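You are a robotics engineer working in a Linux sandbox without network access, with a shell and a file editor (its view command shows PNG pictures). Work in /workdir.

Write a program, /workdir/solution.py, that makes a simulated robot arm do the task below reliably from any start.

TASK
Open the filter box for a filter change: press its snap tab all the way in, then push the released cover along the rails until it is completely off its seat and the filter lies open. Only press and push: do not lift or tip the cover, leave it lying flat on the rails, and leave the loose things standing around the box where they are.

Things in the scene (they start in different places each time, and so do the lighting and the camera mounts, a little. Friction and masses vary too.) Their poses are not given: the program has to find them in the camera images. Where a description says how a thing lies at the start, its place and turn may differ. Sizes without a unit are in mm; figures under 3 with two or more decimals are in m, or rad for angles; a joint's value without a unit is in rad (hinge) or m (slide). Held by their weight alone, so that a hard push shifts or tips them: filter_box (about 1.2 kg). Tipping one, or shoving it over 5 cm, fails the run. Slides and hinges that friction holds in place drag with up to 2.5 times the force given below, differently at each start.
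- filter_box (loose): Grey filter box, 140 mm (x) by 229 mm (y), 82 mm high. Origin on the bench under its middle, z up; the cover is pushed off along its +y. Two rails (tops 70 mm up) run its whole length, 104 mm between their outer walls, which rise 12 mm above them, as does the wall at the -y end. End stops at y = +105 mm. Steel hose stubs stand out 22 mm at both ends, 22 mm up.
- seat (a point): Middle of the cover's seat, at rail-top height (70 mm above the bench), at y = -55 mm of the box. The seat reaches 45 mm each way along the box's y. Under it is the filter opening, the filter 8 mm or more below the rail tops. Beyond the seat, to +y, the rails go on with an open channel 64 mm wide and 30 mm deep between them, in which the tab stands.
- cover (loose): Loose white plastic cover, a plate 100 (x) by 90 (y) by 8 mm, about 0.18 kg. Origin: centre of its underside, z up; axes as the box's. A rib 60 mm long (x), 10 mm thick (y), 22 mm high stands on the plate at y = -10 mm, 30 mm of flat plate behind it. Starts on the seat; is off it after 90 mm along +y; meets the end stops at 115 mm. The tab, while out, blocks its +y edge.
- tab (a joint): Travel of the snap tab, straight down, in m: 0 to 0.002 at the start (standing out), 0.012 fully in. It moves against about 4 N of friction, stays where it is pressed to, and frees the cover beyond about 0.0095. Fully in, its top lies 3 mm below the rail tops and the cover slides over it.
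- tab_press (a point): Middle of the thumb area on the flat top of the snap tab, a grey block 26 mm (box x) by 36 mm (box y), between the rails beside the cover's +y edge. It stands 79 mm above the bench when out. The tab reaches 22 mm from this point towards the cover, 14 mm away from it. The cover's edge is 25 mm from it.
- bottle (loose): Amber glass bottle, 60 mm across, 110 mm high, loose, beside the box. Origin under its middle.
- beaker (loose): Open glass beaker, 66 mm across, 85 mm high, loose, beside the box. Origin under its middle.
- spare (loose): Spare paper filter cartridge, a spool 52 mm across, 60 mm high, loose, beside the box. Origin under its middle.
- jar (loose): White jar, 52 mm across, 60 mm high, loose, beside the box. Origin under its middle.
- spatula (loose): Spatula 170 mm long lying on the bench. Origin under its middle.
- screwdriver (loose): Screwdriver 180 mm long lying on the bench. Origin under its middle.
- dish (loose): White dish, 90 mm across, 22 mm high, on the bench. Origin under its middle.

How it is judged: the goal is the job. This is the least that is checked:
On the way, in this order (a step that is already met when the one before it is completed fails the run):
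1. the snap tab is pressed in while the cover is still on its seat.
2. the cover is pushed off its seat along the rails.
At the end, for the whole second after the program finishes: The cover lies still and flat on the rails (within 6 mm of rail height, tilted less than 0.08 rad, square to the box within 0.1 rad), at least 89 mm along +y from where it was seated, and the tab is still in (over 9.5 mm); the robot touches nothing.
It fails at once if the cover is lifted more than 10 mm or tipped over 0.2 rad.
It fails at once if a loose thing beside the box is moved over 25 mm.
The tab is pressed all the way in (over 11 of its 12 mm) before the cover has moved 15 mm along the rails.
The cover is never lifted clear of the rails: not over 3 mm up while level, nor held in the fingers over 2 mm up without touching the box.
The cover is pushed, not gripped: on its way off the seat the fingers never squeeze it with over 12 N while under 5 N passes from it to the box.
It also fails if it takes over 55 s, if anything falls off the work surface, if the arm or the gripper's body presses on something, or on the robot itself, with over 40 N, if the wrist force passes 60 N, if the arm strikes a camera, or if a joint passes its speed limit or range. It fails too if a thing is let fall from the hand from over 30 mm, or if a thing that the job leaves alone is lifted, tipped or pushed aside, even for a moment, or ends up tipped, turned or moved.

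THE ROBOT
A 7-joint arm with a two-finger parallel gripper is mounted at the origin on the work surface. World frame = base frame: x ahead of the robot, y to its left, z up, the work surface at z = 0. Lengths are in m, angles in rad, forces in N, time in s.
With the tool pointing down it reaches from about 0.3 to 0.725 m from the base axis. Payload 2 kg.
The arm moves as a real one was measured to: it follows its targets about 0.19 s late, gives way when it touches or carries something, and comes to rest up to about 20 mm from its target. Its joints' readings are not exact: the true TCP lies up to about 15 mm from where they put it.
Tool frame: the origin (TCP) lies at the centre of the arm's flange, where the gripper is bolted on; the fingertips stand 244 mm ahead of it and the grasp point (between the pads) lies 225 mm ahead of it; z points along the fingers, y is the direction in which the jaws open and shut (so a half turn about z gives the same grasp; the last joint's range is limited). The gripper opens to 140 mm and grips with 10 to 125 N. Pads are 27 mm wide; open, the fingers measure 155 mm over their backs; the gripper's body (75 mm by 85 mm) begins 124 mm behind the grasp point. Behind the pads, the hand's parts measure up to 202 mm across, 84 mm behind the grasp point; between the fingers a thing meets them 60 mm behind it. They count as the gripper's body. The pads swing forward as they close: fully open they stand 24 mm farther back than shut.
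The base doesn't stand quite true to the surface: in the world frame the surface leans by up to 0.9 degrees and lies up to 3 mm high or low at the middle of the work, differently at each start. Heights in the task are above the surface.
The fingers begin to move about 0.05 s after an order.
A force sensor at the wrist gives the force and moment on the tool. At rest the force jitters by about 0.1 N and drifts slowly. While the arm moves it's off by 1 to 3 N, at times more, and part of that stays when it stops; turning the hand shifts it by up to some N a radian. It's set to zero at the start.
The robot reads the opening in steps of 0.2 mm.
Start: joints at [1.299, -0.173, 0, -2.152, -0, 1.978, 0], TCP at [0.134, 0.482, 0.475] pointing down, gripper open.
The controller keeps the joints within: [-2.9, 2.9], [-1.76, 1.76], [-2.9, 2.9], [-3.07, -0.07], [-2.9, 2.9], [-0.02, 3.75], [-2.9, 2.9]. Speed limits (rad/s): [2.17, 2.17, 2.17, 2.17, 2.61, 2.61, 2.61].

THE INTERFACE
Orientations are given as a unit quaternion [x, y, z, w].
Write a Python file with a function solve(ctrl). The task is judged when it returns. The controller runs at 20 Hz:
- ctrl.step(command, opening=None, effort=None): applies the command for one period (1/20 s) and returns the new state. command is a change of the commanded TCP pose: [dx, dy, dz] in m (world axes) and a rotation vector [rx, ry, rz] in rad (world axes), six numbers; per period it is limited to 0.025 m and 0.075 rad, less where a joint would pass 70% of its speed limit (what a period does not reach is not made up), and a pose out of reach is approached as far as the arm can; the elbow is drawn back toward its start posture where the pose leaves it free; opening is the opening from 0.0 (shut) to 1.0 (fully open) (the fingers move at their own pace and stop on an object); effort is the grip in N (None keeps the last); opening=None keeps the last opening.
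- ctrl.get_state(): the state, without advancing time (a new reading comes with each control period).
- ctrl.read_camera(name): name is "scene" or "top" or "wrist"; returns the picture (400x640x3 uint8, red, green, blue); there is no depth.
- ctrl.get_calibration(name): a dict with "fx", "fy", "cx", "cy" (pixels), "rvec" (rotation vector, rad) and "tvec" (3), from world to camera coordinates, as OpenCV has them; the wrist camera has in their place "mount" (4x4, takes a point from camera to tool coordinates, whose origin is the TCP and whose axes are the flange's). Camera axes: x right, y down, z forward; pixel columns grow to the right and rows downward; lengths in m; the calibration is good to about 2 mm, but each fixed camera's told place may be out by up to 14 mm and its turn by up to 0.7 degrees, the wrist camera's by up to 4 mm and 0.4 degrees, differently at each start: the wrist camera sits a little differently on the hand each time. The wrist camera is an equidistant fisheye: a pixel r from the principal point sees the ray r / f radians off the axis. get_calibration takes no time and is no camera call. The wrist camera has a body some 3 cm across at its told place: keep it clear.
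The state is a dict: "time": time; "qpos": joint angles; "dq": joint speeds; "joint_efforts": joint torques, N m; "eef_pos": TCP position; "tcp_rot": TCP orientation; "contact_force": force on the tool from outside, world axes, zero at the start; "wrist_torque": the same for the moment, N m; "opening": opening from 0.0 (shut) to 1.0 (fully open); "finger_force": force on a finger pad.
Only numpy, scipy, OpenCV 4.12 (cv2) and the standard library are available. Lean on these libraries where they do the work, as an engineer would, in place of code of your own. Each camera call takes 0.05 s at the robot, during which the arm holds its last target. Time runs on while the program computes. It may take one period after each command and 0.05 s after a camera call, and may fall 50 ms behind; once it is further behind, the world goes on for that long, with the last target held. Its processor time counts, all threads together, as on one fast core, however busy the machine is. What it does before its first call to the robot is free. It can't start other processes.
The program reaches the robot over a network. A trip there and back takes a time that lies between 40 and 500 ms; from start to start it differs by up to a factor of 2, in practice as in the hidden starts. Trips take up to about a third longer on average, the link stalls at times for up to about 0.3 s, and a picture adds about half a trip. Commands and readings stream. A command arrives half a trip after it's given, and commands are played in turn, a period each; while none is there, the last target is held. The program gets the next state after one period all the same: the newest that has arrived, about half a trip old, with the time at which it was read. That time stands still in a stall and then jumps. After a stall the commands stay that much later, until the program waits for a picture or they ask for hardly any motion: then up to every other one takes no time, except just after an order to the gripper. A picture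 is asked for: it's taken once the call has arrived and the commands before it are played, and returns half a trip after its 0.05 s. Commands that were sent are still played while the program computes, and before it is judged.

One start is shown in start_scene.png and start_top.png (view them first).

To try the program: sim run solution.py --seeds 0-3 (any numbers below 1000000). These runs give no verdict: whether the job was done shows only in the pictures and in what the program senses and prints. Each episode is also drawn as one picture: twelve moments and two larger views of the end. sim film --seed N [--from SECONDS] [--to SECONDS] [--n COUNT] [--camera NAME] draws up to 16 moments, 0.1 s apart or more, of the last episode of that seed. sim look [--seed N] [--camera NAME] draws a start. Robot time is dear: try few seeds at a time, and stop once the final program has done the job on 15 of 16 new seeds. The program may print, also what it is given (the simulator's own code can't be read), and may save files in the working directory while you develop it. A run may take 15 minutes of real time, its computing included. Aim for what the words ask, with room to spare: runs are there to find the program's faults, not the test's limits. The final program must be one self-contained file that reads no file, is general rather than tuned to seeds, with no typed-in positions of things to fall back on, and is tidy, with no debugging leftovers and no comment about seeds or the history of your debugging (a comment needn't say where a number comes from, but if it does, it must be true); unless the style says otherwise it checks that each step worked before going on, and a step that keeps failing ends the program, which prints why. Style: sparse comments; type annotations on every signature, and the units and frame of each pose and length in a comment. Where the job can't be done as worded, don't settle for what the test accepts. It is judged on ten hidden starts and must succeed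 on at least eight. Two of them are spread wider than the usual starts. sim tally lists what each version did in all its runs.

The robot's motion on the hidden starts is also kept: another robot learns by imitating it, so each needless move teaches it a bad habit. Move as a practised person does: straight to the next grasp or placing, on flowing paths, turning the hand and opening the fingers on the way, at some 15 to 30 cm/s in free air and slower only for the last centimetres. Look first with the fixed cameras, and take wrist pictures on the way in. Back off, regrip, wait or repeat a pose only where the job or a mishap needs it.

View /workdir/start_scene.png

View /workdir/start_top.png

```bash
cd /workdir; ls -la; sim --help; sim run --help; sim look --help; sim film --help; nproc; python3 -V
```

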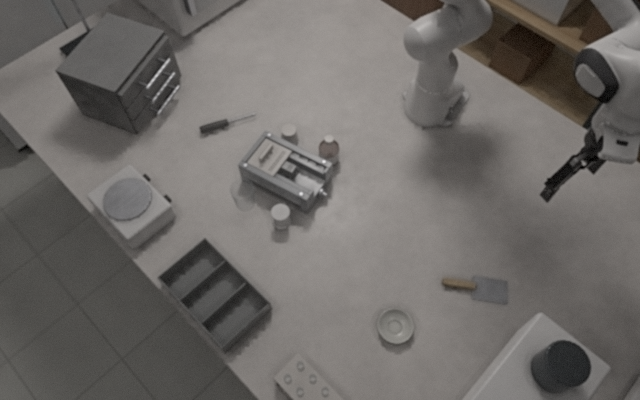

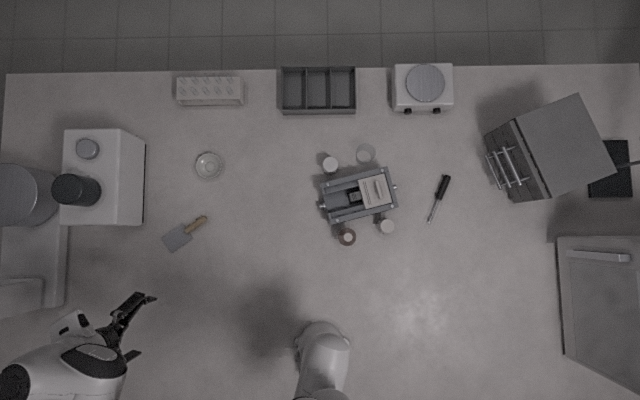

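```text
total 628
drwxr-xr-x  3 agent agent   4096 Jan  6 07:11 .
drwxr-xr-x 23 root  root    4096 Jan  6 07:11 ..
drwxr-xr-x  2 agent agent   4096 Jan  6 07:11 pics
-rw-r--r--  1 agent agent 311978 Jan  1  1970 start_scene.png
-rw-r--r--  1 agent agent 313842 Jan  1  1970 start_top.png
usage: sim [-h] {run,look,film,tally} ...

positional arguments:
  {run,look,film,tally}

options:
  -h, --help            show this help message and exit
usage: sim run [-h] [--seeds SEEDS] [--film] program

positional arguments:
  program

options:
  -h, --help     show this help message and exit
  --seeds SEEDS
  --film
usage: sim look [-h] [--seed SEED] [--camera CAMERA]

options:
  -h, --help       show this help message and exit
  --seed SEED
  --camera CAMERA
usage: sim film [-h] [--seed SEED] [--from START] [--to STOP] [--n N]
                [--camera CAMERA]

options:
  -h, --help       show this help message and exit
  --seed SEED
  --from START
  --to STOP
  --n N
  --camera CAMERA
4
Python 3.13.15
```

```bash
cd /workdir; python3 -c "
import cv2,numpy as np
a=cv2.imread('start_top.png')[130:260,295:425];b=cv2.imread('start_scene.png')[110:240,220:350]
cv2.imwrite('z.png',cv2.resize(np.hstack([a,b]),None,fx=6,fy=6,interpolation=cv2.INTER_CUBIC))
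"; sim look --seed 1; sim look --seed 2 --camera wrist; sim tally; ls pics
```

View /workdir/z.png

```text
picture: /workdir/pics/look_1.png
picture: /workdir/pics/look_2.png
no runs yet
look_1.png
look_2.png
```

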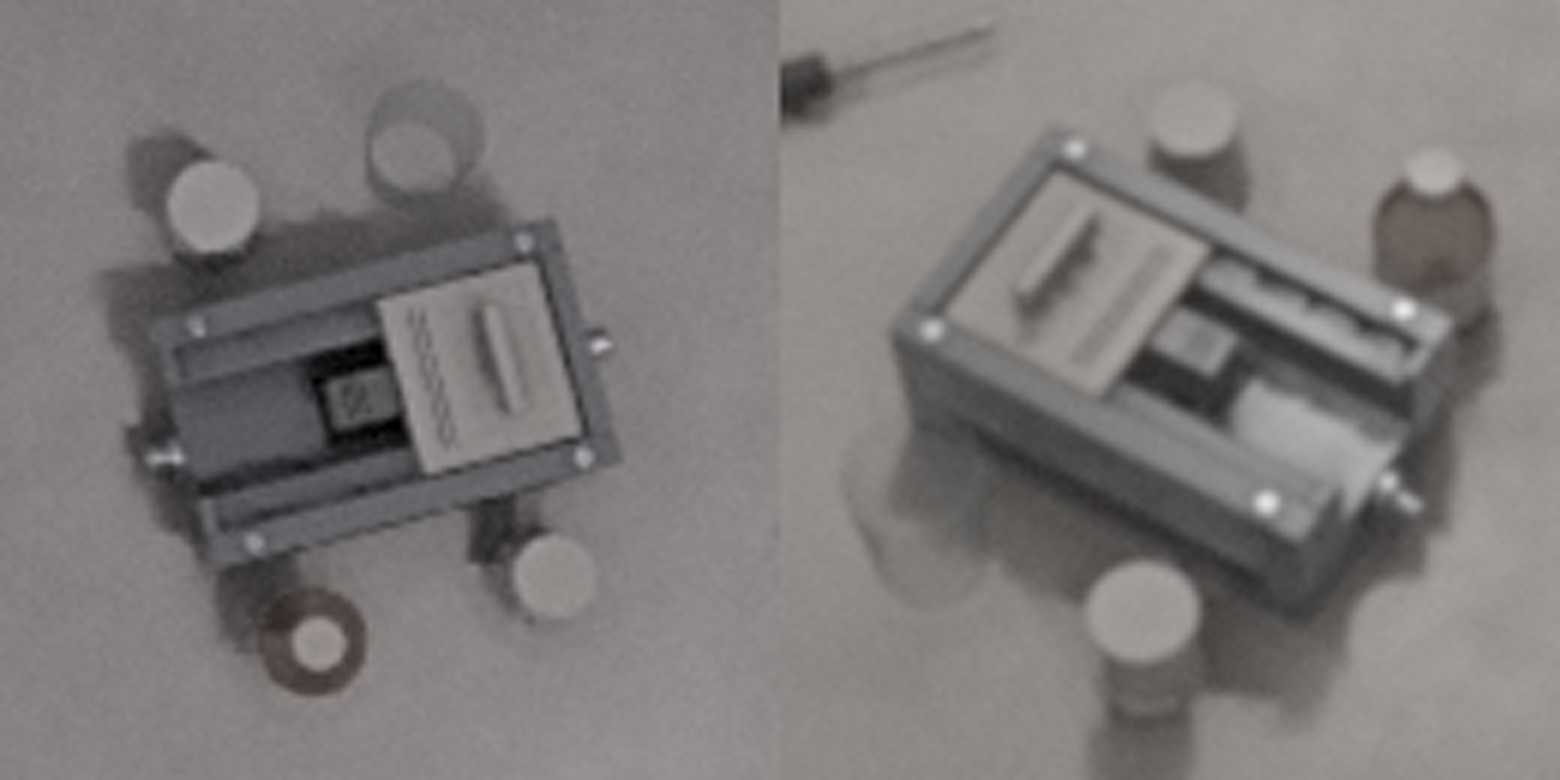

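View /workdir/pics/look_1.png

View /workdir/pics/look_2.png

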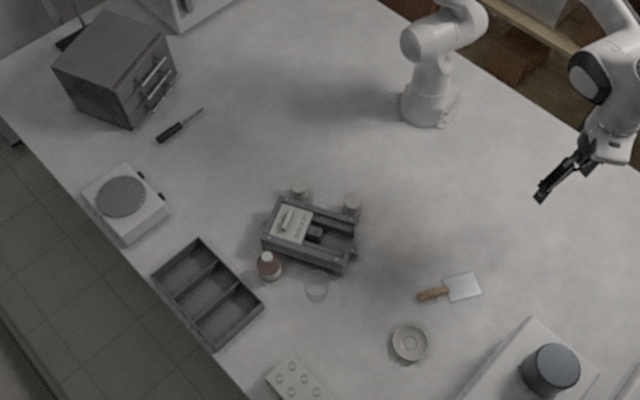

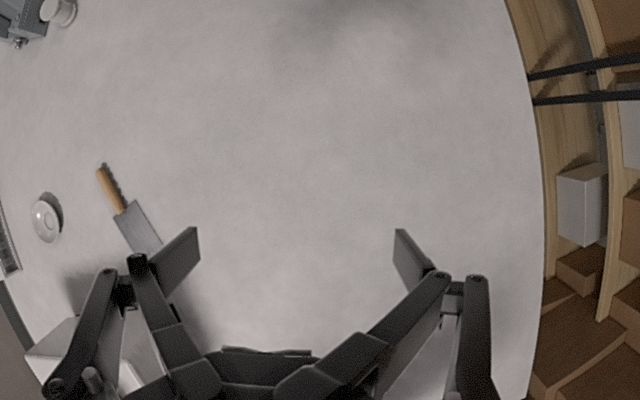

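```bash
cd /workdir; mkdir -p data; cat > probe.py <<'E'
import numpy as np, pickle, time, os
def solve(ctrl):
    d={}
    d['s0']=ctrl.get_state()
    for n in ('top','scene','wrist'):
        d[n]=ctrl.read_camera(n); d['c_'+n]=ctrl.get_calibration(n)
        print(n,ctrl.get_state()['time'])
    print(d['s0']); print(d['c_top'],d['c_scene'],d['c_wrist'])
    for i in range(30):
        s=ctrl.step(np.zeros(6),opening=0.0,effort=20)
        if i%3==0: print(round(s['time'],3),s['opening'],s['finger_force'],s['eef_pos'])
    d['shut']=ctrl.read_camera('wrist')
    n=len(os.listdir('/workdir/data'))
    pickle.dump(d,open(f'/workdir/data/p{n}.pkl','wb'))
E
sim run probe.py --seeds 0-1; ls data pics
for s in $(seq 2 17); do sim look --seed $s --camera top >/dev/null; cp pics/look_$s.png data/top_$s.png; done
python3 -c "
import cv2,numpy as np
I=[cv2.imread(f'data/top_{s}.png')[80:300,190:460] for s in range(2,18)]
cv2.imwrite('z.png',cv2.resize(np.vstack([np.hstack(I[i*4:i*4+4]) for i in range(4)]),None,fx=1.5,fy=1.5,interpolation=cv2.INTER_CUBIC))"
```

View /workdir/z.png

```text
seed 0: ran (3.92 s)
  peaks (forces smoothed over 0.04 s; joint_speed as a share of its limit): {'wrist_N': 0.32, 'joint_speed': 0.0}
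  printed:
    top 0.2083
    scene 0.4833
    wrist 0.7583
    {'time': 0.0, 'qpos': array([ 1.29899259e+00, -1.70594098e-01,  1.48391311e-05, -2.15259711e+00,
           -5.18890144e-08,  1.97839098e+00,  1.44176707e-05]), 'dq': array([-3.64336435e-03, -1.50932040e-03, -3.19455349e-03,  1.50283179e-05,
            1.71335993e-03,  5.86638854e-03,  7.60347507e-04]), 'joint_efforts': array([ -0.08193941, -26.47418062,  -0.25669138,  24.14883445,
             0.64271079,   2.61197047,  -0.02748741]), 'eef_pos': array([0.13429036, 0.48187239, 0.47326755]), 'tcp_rot': array([ 0.79638717,  0.60478444, -0.0014375 ,  0.00109329]), 'contact_force': array([0., 0., 0.]), 'wrist_torque': array([-0.00152784, -0.00098826, -0.00229811]), 'finger_force': 0.0, 'opening': 0.9999428571428571}
    {'fx': 350.24647631796097, 'fy': 350.24647631796097, 'cx': 317.3019657454473, 'cy': 197.35180302743277, 'rvec': array([ 2.15163227, -2.18062411,  0.10355865]), 'tvec': array([-1.80933693e-04,  5.06464292e-01,  1.17529146e+00])} {'fx': 527.9723521935388, 'fy': 527.9723521935388, 'cx': 318.09276263130624, 'cy': 196.1427475969196, 'rvec': array([ 1.04465575,  2.6578463 , -0.68625248]), 'tvec': array([ 0.3339759 , -0.25125107,  1.72827198])} {'fx': 309.70691628693146, 'fy': 309.70691628693146, 'cx': 318.50014391742997, 'cy': 199.75655687207077, 'mount': array([[ 1.44443567e-04,  9.72392536e-01,  2.33351099e-01,
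            -7.83681776e-02],
           [-9.99999871e-01,  2.54104959e-04, -4.39878866e-04,
            -1.85769753e-02],
           [-4.87030597e-04, -2.33351005e-01,  9.72392447e-01,
             1.95874391e-02],
           [ 0.00000000e+00,  0.00000000e+00,  0.00000000e+00,
             1.00000000e+00]])}
    0.808 0.9999428571428571 0.0 [0.13429215 0.48187271 0.47327074]
    0.958 0.9999428571428571 0.0 [0.13430104 0.48187042 0.47326532]
    1.108 0.7507714285714285 0.0 [0.13429491 0.4818734  0.47325096]
    1.258 0.4836857142857142 0.0 [0.13429398 0.48187605 0.47326   ]
    1.408 0.21497142857142856 0.0 [0.1342925  0.48187557 0.47326098]
    1.558 0.0016285714285714284 0.0 [0.13429389 0.48187393 0.47325455]
    1.708 0.0 0.0 [0.13429566 0.4818723  0.47326258]
    1.858 0.0 0.0 [0.13429049 0.48188003 0.47326389]
    2.008 0.0 0.0 [0.13429345 0.48187643 0.47325503]
    2.158 0.0 0.0 [0.13429886 0.48187435 0.47325297]
seed 1: ran (3.76 s)
  peaks (forces smoothed over 0.04 s; joint_speed as a share of its limit): {'wrist_N': 0.3, 'joint_speed': 0.0}
  printed:
    top 0.1833
    scene 0.4167
    wrist 0.6583
    {'time': 0.0, 'qpos': array([ 1.29900168e+00, -1.70547361e-01,  2.01727191e-06, -2.15258883e+00,
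            2.41300296e-06,  1.97842305e+00, -3.89420123e-06]), 'dq': array([-3.25240275e-03,  2.64945740e-05,  3.64149845e-03,  3.06874622e-03,
            2.04648393e-03,  3.57999483e-03,  1.80686442e-03]), 'joint_efforts': array([ -0.33468688, -26.1090174 ,  -0.53873587,  24.24338227,
             0.65604193,   2.64991541,  -0.0267467 ]), 'eef_pos': array([0.13429531, 0.48188297, 0.4732509 ]), 'tcp_rot': array([ 0.79638299,  0.60478993, -0.0014414 ,  0.00109344]), 'contact_force': array([0., 0., 0.]), 'wrist_torque': array([ 0.0022678 , -0.00518863,  0.00153511]), 'finger_force': 0.0, 'opening': 0.9999428571428571}
    {'fx': 350.24647631796097, 'fy': 350.24647631796097, 'cx': 317.3019657454473, 'cy': 197.35180302743277, 'rvec': array([ 2.14524279, -2.18914288,  0.10148111]), 'tvec': array([0.02738519, 0.49257507, 1.19089958])} {'fx': 527.9723521935388, 'fy': 527.9723521935388, 'cx': 318.09276263130624, 'cy': 196.1427475969196, 'rvec': array([ 1.07868384,  2.63520685, -0.69696235]), 'tvec': array([ 0.33319552, -0.28233874,  1.6873552 ])} {'fx': 309.70691628693146, 'fy': 309.70691628693146, 'cx': 318.50014391742997, 'cy': 199.75655687207077, 'mount': array([[ 1.44443567e-04,  9.72392536e-01,  2.33351099e-01,
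            -7.83680061e-02],
           [-9.99999871e-01,  2.54104959e-04, -4.39878866e-04,
            -1.85787435e-02],
           [-4.87030597e-04, -2.33351005e-01,  9.72392447e-01,
             1.95880900e-02],
           [ 0.00000000e+00,  0.00000000e+00,  0.00000000e+00,
             1.00000000e+00]])}
    0.708 0.9999428571428571 0.0 [0.13429571 0.48188306 0.47325363]
    0.85 0.9836571428571428 0.0 [0.13430822 0.48187827 0.47325005]
    1.0 0.7214571428571429 0.0 [0.13429506 0.48188461 0.47323634]
    1.158 0.4380857142857143 0.0 [0.13429833 0.48188518 0.47324789]
    1.308 0.171 0.0 [0.13429794 0.48188368 0.47324045]
    1.458 0.0 0.0 [0.13428922 0.48188664 0.47324318]
    1.6 0.0 0.0 [0.13429384 0.48188903 0.47324746]
    1.758 0.0 0.0 [0.13429741 0.4818865  0.4732495 ]
    1.9 0.0 0.0 [0.13429278 0.48188407 0.47324499]
    2.05 0.0 0.0 [0.13429701 0.48188478 0.47324681]
seed 0 drawn, picture: /workdir/pics/film_2_0.png
seed 1 drawn, picture: /workdir/pics/film_2_1.png
2 run
data:
p0.pkl
p1.pkl

pics:
film_2_0.png
film_2_1.png
look_1.png
look_2.png
```

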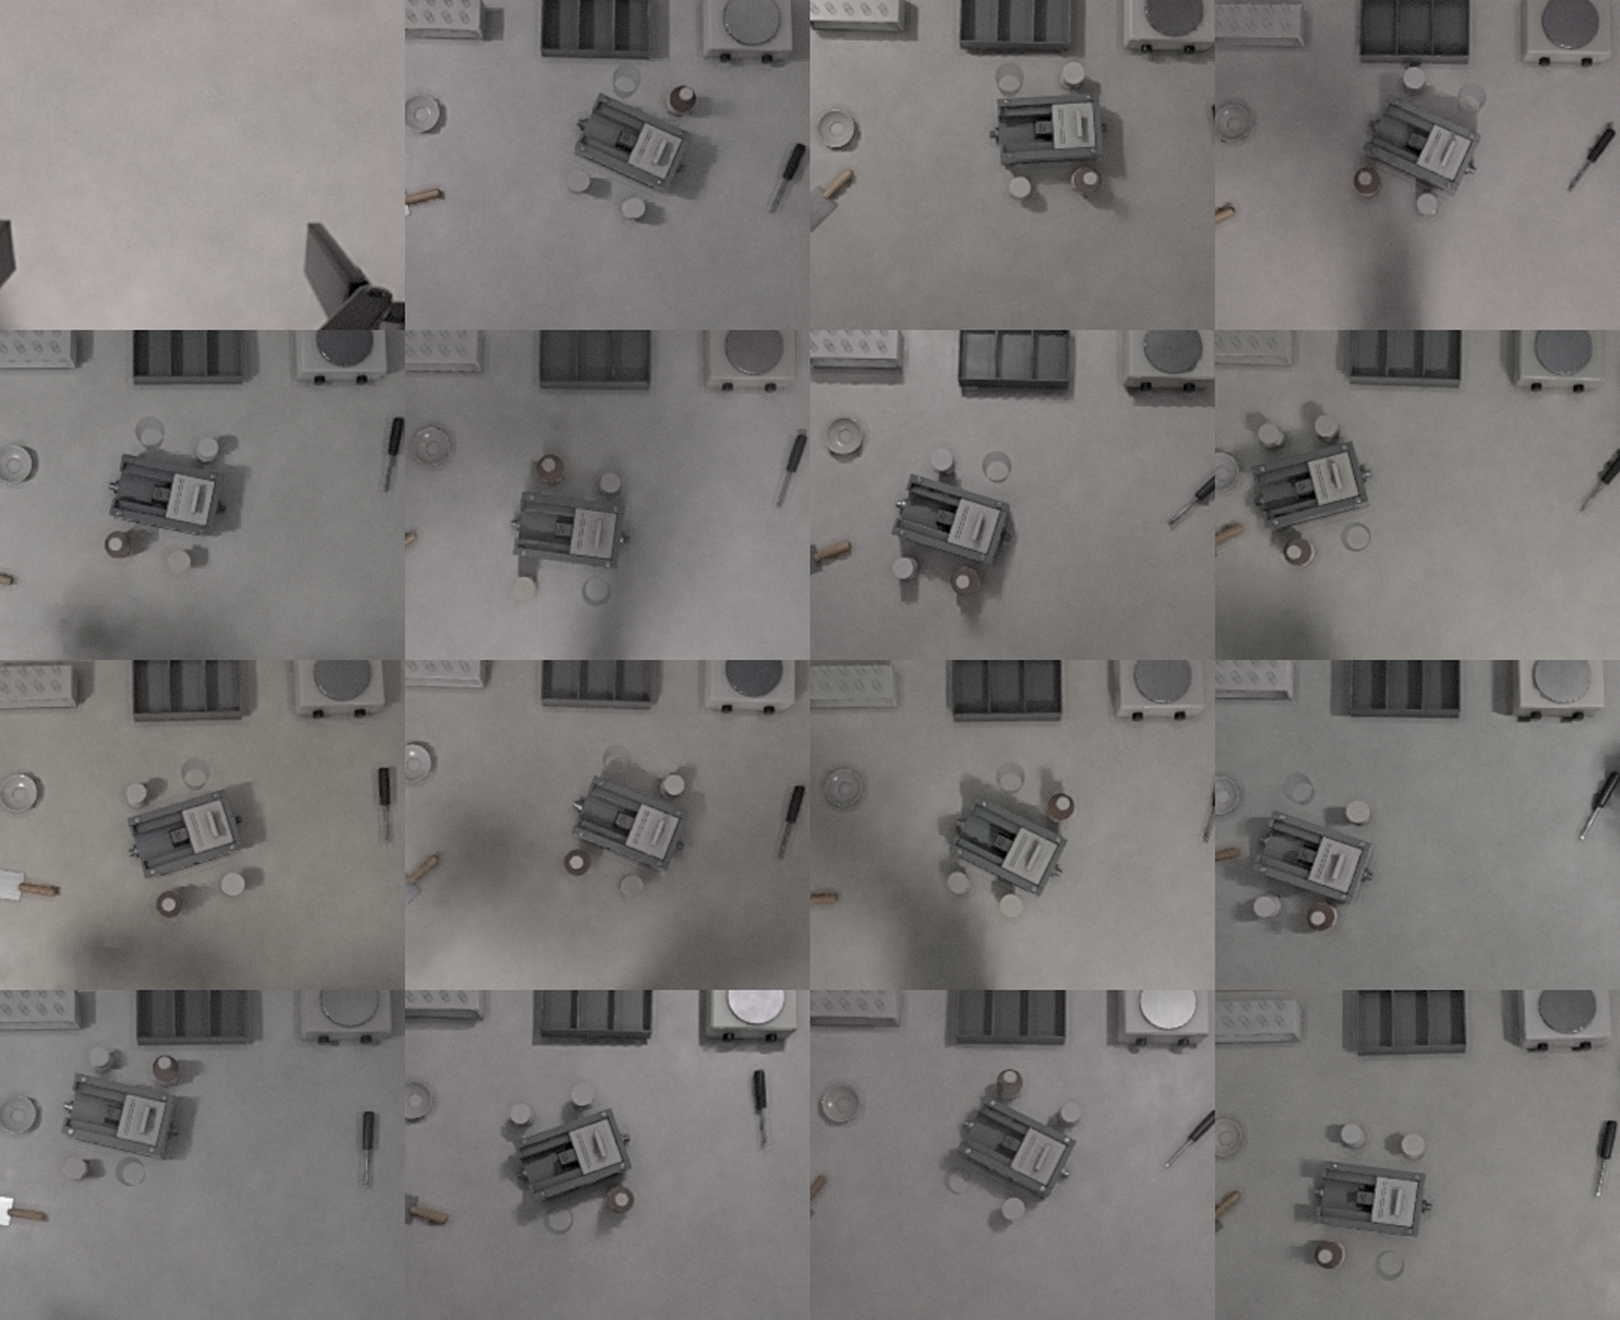

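```bash
cd /workdir; ls pics; rm data/top_2.png; cat > t1.py <<'E'
import pickle,cv2,numpy as np
from scipy.spatial.transform import Rotation as R
D=[pickle.load(open(f'data/p{i}.pkl','rb')) for i in (0,1)]
out=[]
for d in D:
    c=d['c_wrist'];M=np.linalg.inv(c['mount'])
    im=cv2.resize(d['shut'][150:400,200:520,::-1],None,fx=2.5,fy=2.5,interpolation=cv2.INTER_CUBIC)
    for p in [(-.0135,-.0075,.244),(-.0135,.0075,.244),(.0135,.0075,.244),(.0135,-.0075,.244),(-.0135,-.0075,.19),(-.0135,.0075,.19)]:
        q=M[:3,:3]@p+M[:3,3];r=np.hypot(*q[:2]);th=np.arctan2(r,q[2]);u=c['fx']*th*q[:2]/r+[c['cx'],c['cy']]
        print(u);cv2.circle(im,tuple(((u-[200,150]+.5)*2.5-.5).round().astype(int)),2,(0,0,255),-1)
    out.append(im)
cv2.imwrite('z.png',np.hstack(out))
E
python3 t1.py
```

View /workdir/z.png

```text
film_2_0.png
film_2_1.png
look_1.png
look_10.png
look_11.png
look_12.png
look_13.png
look_14.png
look_15.png
look_16.png
look_17.png
look_18.png
look_2.png
look_3.png
look_4.png
look_5.png
look_6.png
look_7.png
look_8.png
look_9.png
[303.68521353 213.95465616]
[283.92281333 213.91185698]
[285.06712494 246.98042611]
[304.18170167 247.12414459]
[299.5289749  239.41606479]
[274.25799576 239.20378908]
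[303.6875956  213.95463781]
[283.92522799 213.91184346]
[285.06945767 246.98033917]
[304.18400336 247.12404251]
[299.53204462 239.41595896]
[274.26110726 239.20370584]
```

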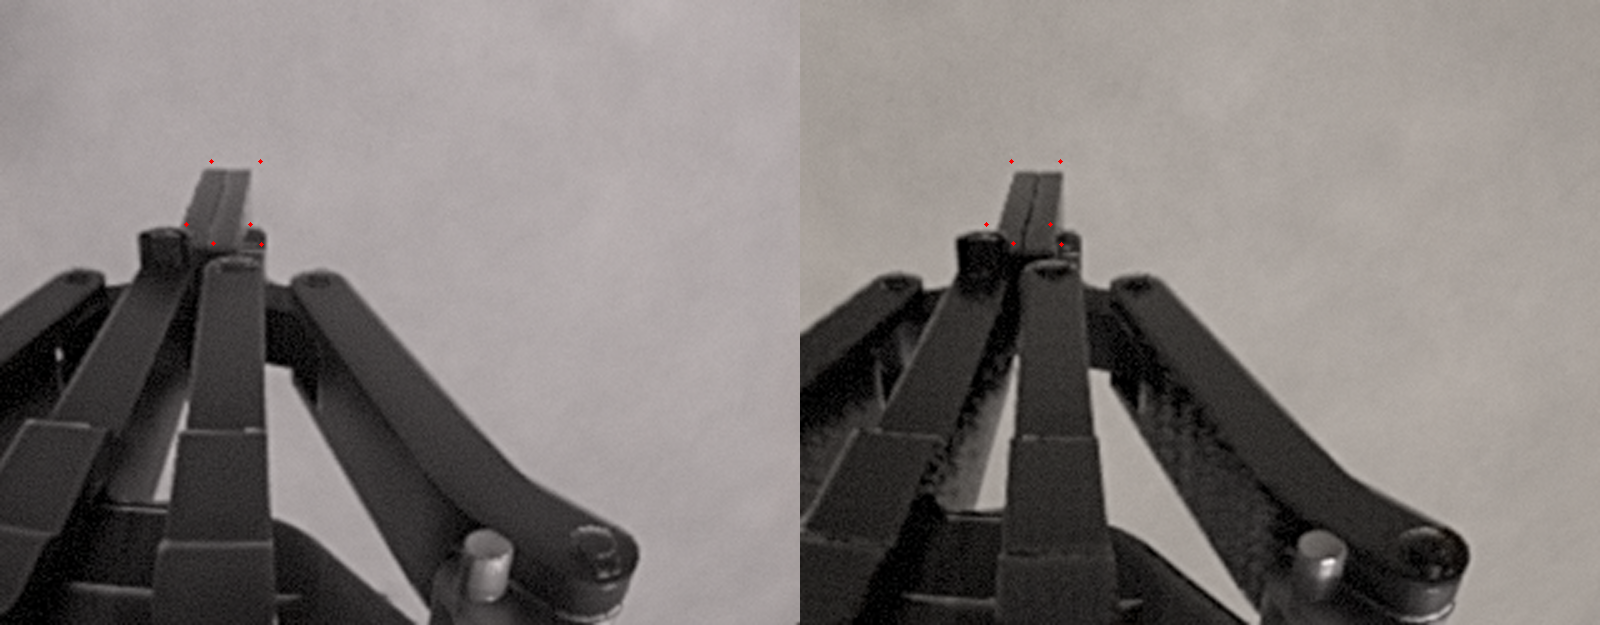

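```bash
cd /workdir; cat > coarse.py <<'E'
import cv2,numpy as np
from scipy.spatial.transform import Rotation as R
RES=.004
def template(yaw):
    g=(np.arange(-36,37))*RES
    X,Y=np.meshgrid(g,g)
    c,s=np.cos(yaw),np.sin(yaw)
    x,y=np.abs(c*X+s*Y),-s*X+c*Y
    t=np.full(X.shape,.7,np.float32)
    t[(x<.07)&(np.abs(y)<.1145)]=.35
    t[(x<.032)&(y>-.01)&(y<.04)]=.1
    t[(x<.05)&(np.abs(y+.055)<.045)]=.9
    m=((x<.085)&(np.abs(y)<.128)).astype(np.float32)
    return cv2.GaussianBlur(t,(0,0),.8),m
YAWS=np.radians(np.arange(-180,180,6))
T=[template(a) for a in YAWS]
def find(im,c):
    xs=np.arange(.12,.92,RES);ys=np.arange(-.55,.55,RES)
    X,Y=np.meshgrid(xs,ys)
    P=np.stack([X,Y,np.full_like(X,.078)],-1)@R.from_rotvec(c['rvec']).as_matrix().T+c['tvec']
    u=(P[...,0]/P[...,2]*c['fx']+c['cx']).astype(np.float32);v=(P[...,1]/P[...,2]*c['fy']+c['cy']).astype(np.float32)
    g=cv2.remap(cv2.cvtColor(im,cv2.COLOR_RGB2GRAY).astype(np.float32),u,v,cv2.INTER_LINEAR,borderMode=cv2.BORDER_REPLICATE)
    res=[]
    for a,(t,m) in zip(YAWS,T):
        r=np.nan_to_num(cv2.matchTemplate(g,t,cv2.TM_CCOEFF_NORMED,mask=m),posinf=0,neginf=0)
        _,b,_,l=cv2.minMaxLoc(r);res.append((b,xs[l[0]+36],ys[l[1]+36],a))
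    res.sort(reverse=True)
    other=[r for r in res if np.hypot(r[1]-res[0][1],r[2]-res[0][2])>.05 or abs((r[3]-res[0][3]+np.pi)%(2*np.pi)-np.pi)>.6][0]
    return res[0],other
if __name__=='__main__':
    import pickle,time
    D=[pickle.load(open(f'data/p{i}.pkl','rb')) for i in (0,1)]
    for d in D:
        for n in('top','scene'):
            t=time.process_time();print(n,np.round(find(d[n],d['c_'+n]),3).tolist(),time.process_time()-t)
    for s in range(3,18):
        print(s,np.round(find(cv2.imread(f'data/top_{s}.png')[...,::-1].copy(),D[0]['c_top']),3).tolist())
E
python3 coarse.py
{ sed '/^if __name__/,$d' coarse.py; cat <<'E'
import pickle,os
def solve(ctrl):
    log=[];pics=[];d=dict(log=log,pics=pics)
    s=ctrl.get_state();p=s['eef_pos'].copy();r=R.from_quat(s['tcp_rot'])
    for n in('top','scene'):
        d[n]=ctrl.read_camera(n);d['c_'+n]=ctrl.get_calibration(n)
    d['c_wrist']=ctrl.get_calibration('wrist')
    (b,x,y,a),_=find(d['top'],d['c_top']);d['box']=(x,y,a);print(b,x,y,a)
    B=R.from_euler('z',a)
    def move(p1,r1,T,wait=0):
        nonlocal p,r
        n=int(T*20);u=np.linspace(0,1,n+1);w=np.r_[np.diff(10*u**3-15*u**4+6*u**5),np.zeros(wait)]
        dp=p1-p;dr=(r1*r.inv()).as_rotvec()
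        for k in w:
            s=ctrl.step(np.r_[dp*k,dr*k],opening=0.,effort=40);p=p+dp*k;r=R.from_rotvec(dr*k)*r
            log.append((p.copy(),r.as_quat(),s))
    def pic():
        im=ctrl.read_camera('wrist');pics.append((im,ctrl.get_state(),len(log)))
    r1=B*R.from_euler('x',np.pi)
    at=lambda y_,z:np.array([x,y,0])+B.apply([0,y_,z+.244])
    move(at(.015,.17),r1,3.0);pic();move(p,r,.05,15);pic()
    move(at(.015,.135),r1,.6,20);pic()
    move(at(-.085,.135),r1,1,20);pic()
    move(at(.015,.135),r1,2,20);pic()
    pickle.dump(d,open(f"/workdir/data/h{len([f for f in os.listdir('/workdir/data') if f[0]=='h'])}.pkl",'wb'))
E
} > probe2.py
```

```text
top [[0.799, 0.56, 0.094, 0.524], [0.618, 0.76, -0.07, -1.361]] 0.48346604599999987
scene [[0.721, 0.588, 0.09, 0.419], [0.621, 0.516, 0.17, -2.513]] 0.3580416879999999
top [[0.686, 0.588, -0.09, -0.419], [0.624, 0.632, 0.006, 2.618]] 0.3536164450000001
scene [[0.723, 0.572, -0.094, -0.524], [0.561, 0.544, -0.01, -2.094]] 0.366135871
3 [[0.754, 0.564, -0.062, -0.419], [0.637, 0.612, 0.03, 2.618]]
4 [[0.671, 0.592, -0.09, 0.105], [0.638, 0.772, -0.098, -1.676]]
5 [[0.756, 0.56, -0.014, -0.419], [0.596, 0.756, -0.03, -1.257]]
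6 [[0.765, 0.516, 0.074, -0.209], [0.656, 0.54, 0.174, 2.932]]
7 [[0.733, 0.44, 0.078, -0.209], [0.643, 0.452, 0.182, 3.037]]
8 [[0.68, 0.74, -0.078, -1.676], [0.656, 0.464, 0.134, -0.314]]
9 [[0.785, 0.544, 0.234, 0.209], [0.61, 0.768, -0.038, -1.676]]
10 [[0.774, 0.492, 0.034, 0.314], [0.658, 0.464, 0.134, -2.827]]
11 [[0.734, 0.516, -0.054, -0.419], [0.614, 0.544, 0.046, 2.723]]
12 [[0.752, 0.472, 0.006, -0.524], [0.617, 0.756, -0.058, -1.571]]
13 [[0.689, 0.444, 0.23, -0.314], [0.623, 0.772, 0.114, -1.676]]
14 [[0.64, 0.608, 0.182, -0.209], [0.618, 0.652, 0.274, 2.827]]
15 [[0.679, 0.512, 0.07, 0.314], [0.644, 0.772, 0.086, -1.571]]
16 [[0.725, 0.532, -0.014, -0.419], [0.638, 0.772, 0.07, -1.676]]
17 [[0.827, 0.416, 0.102, -0.105], [0.618, 0.748, 0.086, -1.571]]
```

```bash
cd /workdir; sim run probe2.py --seeds 0-1; cat > t2.py <<'E'
import pickle,cv2,numpy as np
import matplotlib; matplotlib.use('Agg'); import matplotlib.pyplot as plt
from scipy.spatial.transform import Rotation as R
D=[pickle.load(open(f'data/h{i}.pkl','rb')) for i in (0,1)]
cv2.imwrite('z.png',np.vstack([np.hstack([d['pics'][k][0][...,::-1] for d in D]) for k in (1,2,3)]))
f,ax=plt.subplots(4,2,figsize=(16,12))
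for j,d in enumerate(D):
    L=d['log'];t=np.array([l[2]['time'] for l in L]);c=np.array([l[0] for l in L]);e=np.array([l[2]['eef_pos'] for l in L])
    ax[0,j].plot(c-c[-1],'--');ax[0,j].plot(e-c[-1]);ax[0,j].set_ylim(-.12,.05)
    ax[1,j].plot((e-c)*1e3);ax[1,j].set_ylim(-25,25);ax[1,j].grid()
    ax[2,j].plot([np.degrees((R.from_quat(l[2]['tcp_rot'])*R.from_quat(l[1]).inv()).as_rotvec()) for l in L]);ax[2,j].set_ylim(-3,3);ax[2,j].grid()
    ax[3,j].plot([l[2]['contact_force'] for l in L]);ax[3,j].grid()
plt.tight_layout();plt.savefig('y.png')
E
python3 t2.py
```

```text
seed 0: ran (14.07 s, 0.38 s of it while the program computed)
  peaks (forces smoothed over 0.04 s; joint_speed as a share of its limit): {'wrist_N': 1.1, 'joint_speed': 0.32}
  printed:
    0.6861332654953003 0.5880000000000004 -0.08999999999999964 -0.4188790204786391
seed 1: ran (13.81 s, 0.38 s of it while the program computed)
  peaks (forces smoothed over 0.04 s; joint_speed as a share of its limit): {'wrist_N': 0.99, 'joint_speed': 0.2}
  printed:
    0.7985756993293762 0.5600000000000004 0.09400000000000053 0.5235987755982988
seed 0 drawn, picture: /workdir/pics/film_4_0.png
seed 1 drawn, picture: /workdir/pics/film_4_1.png
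2 run
Traceback (most recent call last):
  File "/workdir/t2.py", line 2, in <module>
    import matplotlib; matplotlib.use('Agg'); import matplotlib.pyplot as plt
    ^^^^^^^^^^^^^^^^^
ModuleNotFoundError: No module named 'matplotlib'
```

```bash
cd /workdir; ls data; cat > t2.py <<'E'
import pickle,cv2,numpy as np
from scipy.spatial.transform import Rotation as R
np.set_printoptions(suppress=True,precision=1,linewidth=200)
D=[pickle.load(open(f'data/h{i}.pkl','rb')) for i in (0,1)]
cv2.imwrite('z.png',np.vstack([np.hstack([d['pics'][k][0][...,::-1] for d in D]) for k in (1,2,3)]))
for j,d in enumerate(D):
    L=d['log'];print(d['box'],[(p[2],round(p[1]['time'],2)) for p in d['pics']])
    for i,l in enumerate(L):
        if i%4==0: print(i,round(l[2]['time'],2),l[0]*1e3,(l[2]['eef_pos']-l[0])*1e3,np.degrees((R.from_quat(l[2]['tcp_rot'])*R.from_quat(l[1]).inv()).as_rotvec()),l[2]['contact_force'])
E
python3 t2.py
```

View /workdir/z.png

```text
h0.pkl
h1.pkl
p0.pkl
p1.pkl
top_10.png
top_11.png
top_12.png
top_13.png
top_14.png
top_15.png
top_16.png
top_17.png
top_3.png
top_4.png
top_5.png
top_6.png
top_7.png
top_8.png
top_9.png
(np.float64(0.5600000000000004), np.float64(0.09400000000000053), np.float64(0.5235987755982988)) [(60, 4.05), (76, 5.11), (108, 6.96), (148, 9.2), (208, 12.45)]
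0 0.85 [134.3 481.9 473.2] [-0.  0.  0.] [-0. -0.  0.] [-0.1  0.   0.2]
4 1.05 [136.4 480.  472.9] [-2.1  1.9  0.3] [-0.  -0.   0.2] [ 0.  -0.1 -0.4]
8 1.26 [145.4 471.9 471.7] [-11.1  10.    1.5] [-0.   0.   1.2] [-0.1  0.3 -0. ]
12 1.46 [164.2 455.1 469. ] [-26.6  25.3   2.8] [-0.2  0.1  2.8] [-0.4  0.8 -0. ]
16 1.66 [193.6 428.7 464.9] [-42.4  44.7   2.4] [-0.6  0.5  4.2] [-0.7  1.3 -0.6]
20 1.86 [232.6 393.7 459.3] [-56.2  61.2   3.8] [-1.   1.   5.2] [-0.9  1.1  1.4]
24 2.05 [279.3 351.9 452.7] [-68.2  74.1   7. ] [-1.   1.1  6.5] [-0.7  0.7  0.2]
28 2.25 [330.3 306.1 445.5] [-74.9  80.1   9. ] [-0.9  1.1  7.4] [ 0.5  1.  -0.4]
32 2.45 [382.3 259.5 438.1] [-77.4  80.5   9.7] [-0.6  1.1  7.7] [-0.7 -0.5  0.2]
36 2.66 [431.6 215.4 431.1] [-75.4  71.8  11. ] [-0.   1.   7.2] [-0.5 -0.1  0.9]
40 2.85 [474.8 176.7 425. ] [-76.7  61.2  10.5] [0.8 0.8 6.7] [-0.4 -0.6  0.1]
44 3.06 [509.2 145.8 420.1] [-67.7  46.    7.9] [0.5 0.3 5.4] [-1.2 -0.9 -0.4]
48 3.26 [533.3 124.2 416.7] [-54.   33.3   6. ] [0.  0.  3.9] [-0.3 -0.1 -0.4]
52 3.46 [547.  112.  414.8] [-38.2  21.4   3.2] [-0.1  0.1  2.2] [-1.  -0.6  0.5]
56 3.66 [552.  107.4 414.1] [-22.2   9.2   0.1] [-0.3  0.1  0.6] [-1.1 -0.3 -0.7]
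60 4.1 [552.5 107.  414. ] [-6.6 -0.6 -2.8] [-0.6 -0.1 -0.7] [-1.5  0.1 -0.4]
64 4.3 [552.5 107.  414. ] [-6.4 -0.1 -2.6] [-0.6 -0.1 -0.6] [-1.6  0.  -0.1]
68 4.51 [552.5 107.  414. ] [-6.4  0.2 -2.6] [-0.5 -0.1 -0.6] [-1.5 -0.1 -0.3]
72 4.71 [552.5 107.  414. ] [-6.3  0.1 -2.7] [-0.5 -0.1 -0.6] [-1.5 -0.4 -0.3]
76 5.16 [552.5 107.  413.8] [-6.1  0.1 -2.7] [-0.4 -0.  -0.6] [-1.4 -0.2  0. ]
80 5.35 [552.5 107.  401.9] [-6.1 -0.   9.2] [-0.3 -0.  -0.6] [-1.4 -0.2  0. ]
84 5.56 [552.5 107.  382.6] [-5.8  0.2 26.8] [-0.4  0.1 -0.6] [-1.1 -0.2  0.8]
88 5.76 [552.5 107.  379. ] [-2.8  0.8 17.5] [-0.7  0.2 -0.6] [-1.2 -0.   0.4]
92 5.95 [552.5 107.  379. ] [-0.9  1.5  1.1] [-1.   0.5 -0.6] [-1.7  0.1 -0.9]
96 6.16 [552.5 107.  379. ] [-0.2  1.6 -2. ] [-1.   0.6 -0.6] [-1.1 -0.2 -0.2]
100 6.36 [552.5 107.  379. ] [-0.1  1.4 -2.1] [-0.9  0.6 -0.7] [-1.5  0.   0. ]
104 6.56 [552.5 107.  379. ] [-0.   1.4 -2.3] [-0.8  0.6 -0.7] [-1.2 -0.2  0. ]
108 7.01 [552.6 106.9 379. ] [-0.   1.5 -2.5] [-0.7  0.7 -0.6] [-1.1 -0.1  0.2]
112 7.21 [557.7  98.  379. ] [-5.1 10.3 -2.5] [-0.7  0.7 -0.6] [-1.2 -0.2  0.2]
116 7.41 [572.8  71.8 379. ] [-19.8  34.5  -2.5] [-0.6  0.6 -0.8] [-1.6  0.3  0.4]
120 7.6 [590.7  40.8 379. ] [-33.9  50.3  -1.8] [-0.6  0.5 -0.8] [-1.8  0.8 -0.4]
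124 7.81 [601.2  22.7 379. ] [-30.1  36.6   0.1] [-0.6 -0.1 -0.8] [-1.7  0.3  0.8]
128 8.01 [602.5  20.4 379. ] [-15.4  10.3  -1.1] [-0.6 -0.5 -0.9] [-1.2 -0.5  0.4]
132 8.2 [602.5  20.4 379. ] [-7.2 -0.5 -3.3] [-0.7 -0.7 -0.9] [-0.8 -0.2 -0.2]
136 8.41 [602.5  20.4 379. ] [-5.4  0.6 -3.7] [-0.7 -0.7 -0.8] [-1.4 -0.   0.2]
140 8.61 [602.5  20.4 379. ] [-5.2  1.8 -3.5] [-0.6 -0.8 -0.7] [-1.5  0.   0.1]
144 8.8 [602.5  20.4 379. ] [-5.2  1.4 -3.6] [-0.5 -0.8 -0.7] [-1.6 -0.1 -0. ]
148 9.24 [602.5  20.4 379. ] [-5.   1.3 -3.7] [-0.3 -0.7 -0.7] [-1.5 -0.2  0.2]
152 9.45 [601.7  21.8 379. ] [-4.2 -0.1 -3.7] [-0.3 -0.7 -0.7] [-1.4 -0.3  0.3]
156 9.65 [598.6  27.2 379. ] [-1.1 -5.1 -3.7] [-0.2 -0.7 -0.7] [-1.2 -0.4  0.3]
160 9.85 [592.6  37.5 379. ] [  4.8 -12.9  -3.9] [-0.1 -0.7 -0.4] [-1.6 -0.6  0.3]
164 10.04 [584.4  51.7 379. ] [ 12.7 -20.6  -4. ] [ 0.  -0.7  0.2] [-0.7 -0.8  0.3]
168 10.24 [575.2  67.7 379. ] [ 20.8 -26.   -5.1] [ 0.2 -0.5  0.9] [-0.9 -0.6  0.5]
172 10.45 [566.3  83.2 379. ] [ 24.1 -26.9  -7.5] [ 0.5 -0.1  1. ] [-0.8 -0.2  0.7]
176 10.64 [559.1  95.6 379. ] [ 22.8 -23.7  -7.1] [0.7 0.2 1. ] [-1.1 -0.7 -0.2]
180 10.85 [554.5 103.5 379. ] [ 17.8 -15.7  -5.9] [0.8 0.5 1. ] [-1.4  0.5  0.3]
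184 11.05 [552.7 106.7 379. ] [12.6 -8.3 -5.5] [0.9 0.7 1. ] [-1.4  0.1  0.2]
188 11.24 [552.5 107.  379. ] [ 8.8 -3.4 -5.3] [0.9 0.8 0.9] [-1.4 -0.1 -0.1]
192 11.44 [552.5 107.  379. ] [ 7.4 -2.2 -5.3] [0.9 0.9 0.9] [-0.9 -0.7 -0.1]
196 11.65 [552.5 107.  379. ] [ 7.2 -2.2 -5.4] [0.9 0.9 0.9] [-0.8 -0.5 -0.1]
200 11.85 [552.5 107.  379. ] [ 7.2 -2.2 -5.4] [0.9 0.9 0.9] [-0.8 -0.6 -0. ]
204 12.04 [552.5 107.  379. ] [ 7.2 -2.2 -5.4] [0.9 0.9 0.9] [-0.6 -0.6 -0. ]
(np.float64(0.5880000000000004), np.float64(-0.08999999999999964), np.float64(-0.4188790204786391)) [(60, 4.14), (76, 5.23), (108, 7.11), (148, 9.39), (208, 12.69)]
0 0.91 [134.3 481.8 473.3] [-0.  0. -0.] [-0. -0.  0.] [ 0.1 -0.1  0.1]
4 1.11 [136.6 479.  473. ] [-2.3  2.8  0.3] [0.  0.  0.5] [ 0.1 -0.  -0.4]
8 1.31 [146.5 467.  471.7] [-12.2  14.8   1.5] [-0.   0.   2.6] [-0.   0.   0.1]
12 1.51 [167.2 442.  469. ] [-29.9  38.4   2.5] [-0.2  0.1  6.7] [-0.3  0.7 -0.1]
16 1.71 [199.5 402.8 464.9] [-47.8  67.8   1.8] [-0.7  0.6 11.5] [-0.5  1.  -0.3]
20 1.9 [242.4 350.6 459.3] [-65.   95.    4.3] [-0.8  1.2 15.8] [-0.1  0.7 -0.2]
24 2.11 [293.7 288.4 452.7] [-76.  112.2   8. ] [-0.9  1.5 19. ] [-0.1  1.  -0. ]
28 2.31 [349.8 220.2 445.5] [-84.  122.4  10.6] [-0.8  1.6 21.3] [0.6 1.  0.9]
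32 2.51 [407.  150.8 438.1] [-88.  123.1  11.6] [-0.3  1.5 22.3] [ 0.3 -1.1 -0.8]
36 2.71 [461.2  85.  431.1] [-89.8 115.   12.5] [ 0.5  1.1 21.9] [ 1.9 -0.2 -0.7]
40 2.91 [508.7  27.4 425. ] [-92.6  98.8  11.2] [ 1.5  0.3 20.1] [ 2.1 -2.4 -0.5]
44 3.11 [546.5 -18.5 420.1] [-85.1  80.1  10.7] [ 1.  -0.3 17.2] [ 2.9 -1.5 -0.3]
48 3.31 [573.  -50.7 416.7] [-68.8  59.9   8.9] [ 0.8 -0.4 13.3] [ 3.  -3.7 -0.4]
52 3.51 [588.  -68.9 414.8] [-47.7  38.2   5.1] [ 0.5 -0.4  9. ] [ 2.9 -2.9 -0.8]
56 3.71 [593.6 -75.7 414.1] [-27.   17.    0.2] [-0.1 -0.7  5.1] [ 2.4 -4.2 -0.2]
60 4.19 [594.1 -76.3 414. ] [-5.2 -0.5 -4.5] [-0.7 -1.   1.5] [ 1.9 -3.2 -0.2]
64 4.39 [594.1 -76.3 414. ] [-4.8 -0.2 -3.9] [-0.6 -1.   1.4] [ 1.8 -3.3 -0.3]
68 4.59 [594.1 -76.3 414. ] [-4.4  0.3 -4.1] [-0.5 -1.   1.4] [ 2.  -3.3 -0.2]
72 4.78 [594.1 -76.3 414. ] [-4.1  0.3 -4.6] [-0.2 -1.   1.3] [ 1.6 -3.4 -0.3]
76 5.28 [594.1 -76.3 413.8] [-3.2  0.2 -5.2] [ 0.3 -1.   1.2] [ 1.8 -3.6 -0.1]
80 5.48 [594.1 -76.3 401.9] [-3.2  0.   6.8] [ 0.3 -1.   1.1] [ 1.7 -3.6  0. ]
84 5.68 [594.1 -76.3 382.6] [-3.   0.4 25.4] [ 0.5 -1.   1.1] [ 1.8 -3.5  0.6]
88 5.88 [594.1 -76.3 379. ] [-2.1  0.2 19.4] [ 0.5 -0.1  1.1] [ 2.  -3.8  1. ]
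92 6.08 [594.1 -76.3 379. ] [-0.5 -0.1  2.3] [0.4 0.5 1.1] [ 1.9 -2.7 -1.2]
96 6.28 [594.1 -76.3 379. ] [ 0.4  0.  -2.4] [0.5 0.7 1.1] [ 1.9 -3.3  0.1]
100 6.48 [594.1 -76.3 379. ] [ 0.6 -0.2 -2.8] [0.7 0.6 1. ] [ 1.9 -3.3 -0.1]
104 6.68 [594.1 -76.3 379. ] [ 0.7 -0.2 -3.1] [0.8 0.6 1. ] [ 2.1 -3.3 -0. ]
108 7.16 [594.1 -76.4 379. ] [ 0.9 -0.2 -3.8] [0.8 0.6 1. ] [ 1.8 -3.   0. ]
112 7.36 [589.9 -85.8 379. ] [ 5.   9.1 -3.9] [0.8 0.6 1. ] [ 1.9 -3.2 -0.1]
116 7.56 [ 577.6 -113.5  379. ] [17.2 35.6 -4. ] [0.8 0.6 0.9] [ 2.2 -2.3 -0.1]
120 7.76 [ 563.  -146.2  379. ] [29.5 54.9 -4.5] [ 0.5  0.7 -0.1] [ 2.3 -2.   0.3]
124 7.96 [ 554.5 -165.2  379. ] [28.2 43.5 -6.1] [ 0.4  0.9 -1. ] [ 1.7 -3.  -0.3]
128 8.16 [ 553.4 -167.7  379. ] [15.3 12.9 -5.7] [ 0.5  0.8 -1.3] [ 1.3 -4.4 -0.3]
132 8.36 [ 553.4 -167.7  379. ] [ 7.2 -1.9 -4.7] [ 0.6  0.8 -1.4] [ 1.5 -4.7  0. ]
136 8.55 [ 553.4 -167.7  379. ] [ 6.4 -1.5 -4.7] [ 0.6  0.8 -1.3] [ 1.7 -3.3 -0.2]
140 8.76 [ 553.4 -167.7  379. ] [ 6.9  0.3 -5. ] [ 0.6  0.8 -1.1] [ 2.  -3.2 -0.1]
144 8.96 [ 553.4 -167.7  379. ] [ 6.8 -0.1 -5.2] [ 0.6  0.8 -1. ] [ 1.9 -3.5 -0.1]
148 9.44 [ 553.4 -167.6  379. ] [ 6.7 -0.4 -5.3] [ 0.7  0.8 -0.9] [ 1.6 -3.5  0.2]
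152 9.64 [ 554.1 -166.2  379. ] [ 6.1 -1.9 -5.3] [ 0.7  0.7 -0.9] [ 1.9 -3.7 -0.1]
156 9.84 [ 556.6 -160.4  379. ] [ 3.6 -7.5 -5.3] [ 0.7  0.7 -0.9] [ 1.8 -3.8  0.1]
160 10.04 [ 561.5 -149.6  379. ] [ -0.8 -16.9  -5.4] [ 0.8  0.7 -0.7] [ 1.4 -3.7 -0.1]
164 10.23 [ 568.1 -134.6  379. ] [ -5.9 -26.7  -5.5] [ 0.9  0.7 -0.1] [ 1.4 -3.6 -0.2]
168 10.44 [ 575.7 -117.7  379. ] [-10.3 -32.9  -5.6] [1.  0.6 0.7] [ 1.6 -3.  -0.1]
172 10.64 [ 582.9 -101.4  379. ] [-13.8 -35.   -5.7] [1.2 0.6 0.9] [ 2.2 -4.5 -0.1]
176 10.84 [588.7 -88.3 379. ] [-15.6 -31.3  -5.4] [1.2 0.5 0.9] [ 1.7 -3.7 -0.5]
180 11.04 [592.5 -80.  379. ] [-14.8 -22.5  -3.4] [1.1 0.3 0.9] [ 2.  -3.6 -0. ]
184 11.24 [593.9 -76.6 379. ] [-12.2 -12.5  -1.5] [1.1 0.  0.9] [ 1.6 -3.1 -0.3]
188 11.44 [594.1 -76.3 379. ] [-8.9 -5.2 -1.6] [ 1.  -0.   0.9] [ 1.9 -3.4 -0.6]
192 11.64 [594.1 -76.3 379. ] [-7.  -2.6 -2.2] [ 1.  -0.   0.9] [ 1.7 -3.3  0.2]
196 11.84 [594.1 -76.3 379. ] [-6.6 -2.6 -2.3] [ 1.  -0.1  0.9] [ 1.8 -3.5 -0.1]
200 12.03 [594.1 -76.3 379. ] [-6.6 -2.6 -2.2] [ 1.  -0.1  0.9] [ 2.1 -3.4 -0.2]
204 12.24 [594.1 -76.3 379. ] [-6.6 -2.6 -2.2] [ 1.  -0.1  0.9] [ 2.  -3.3 -0.3]
```

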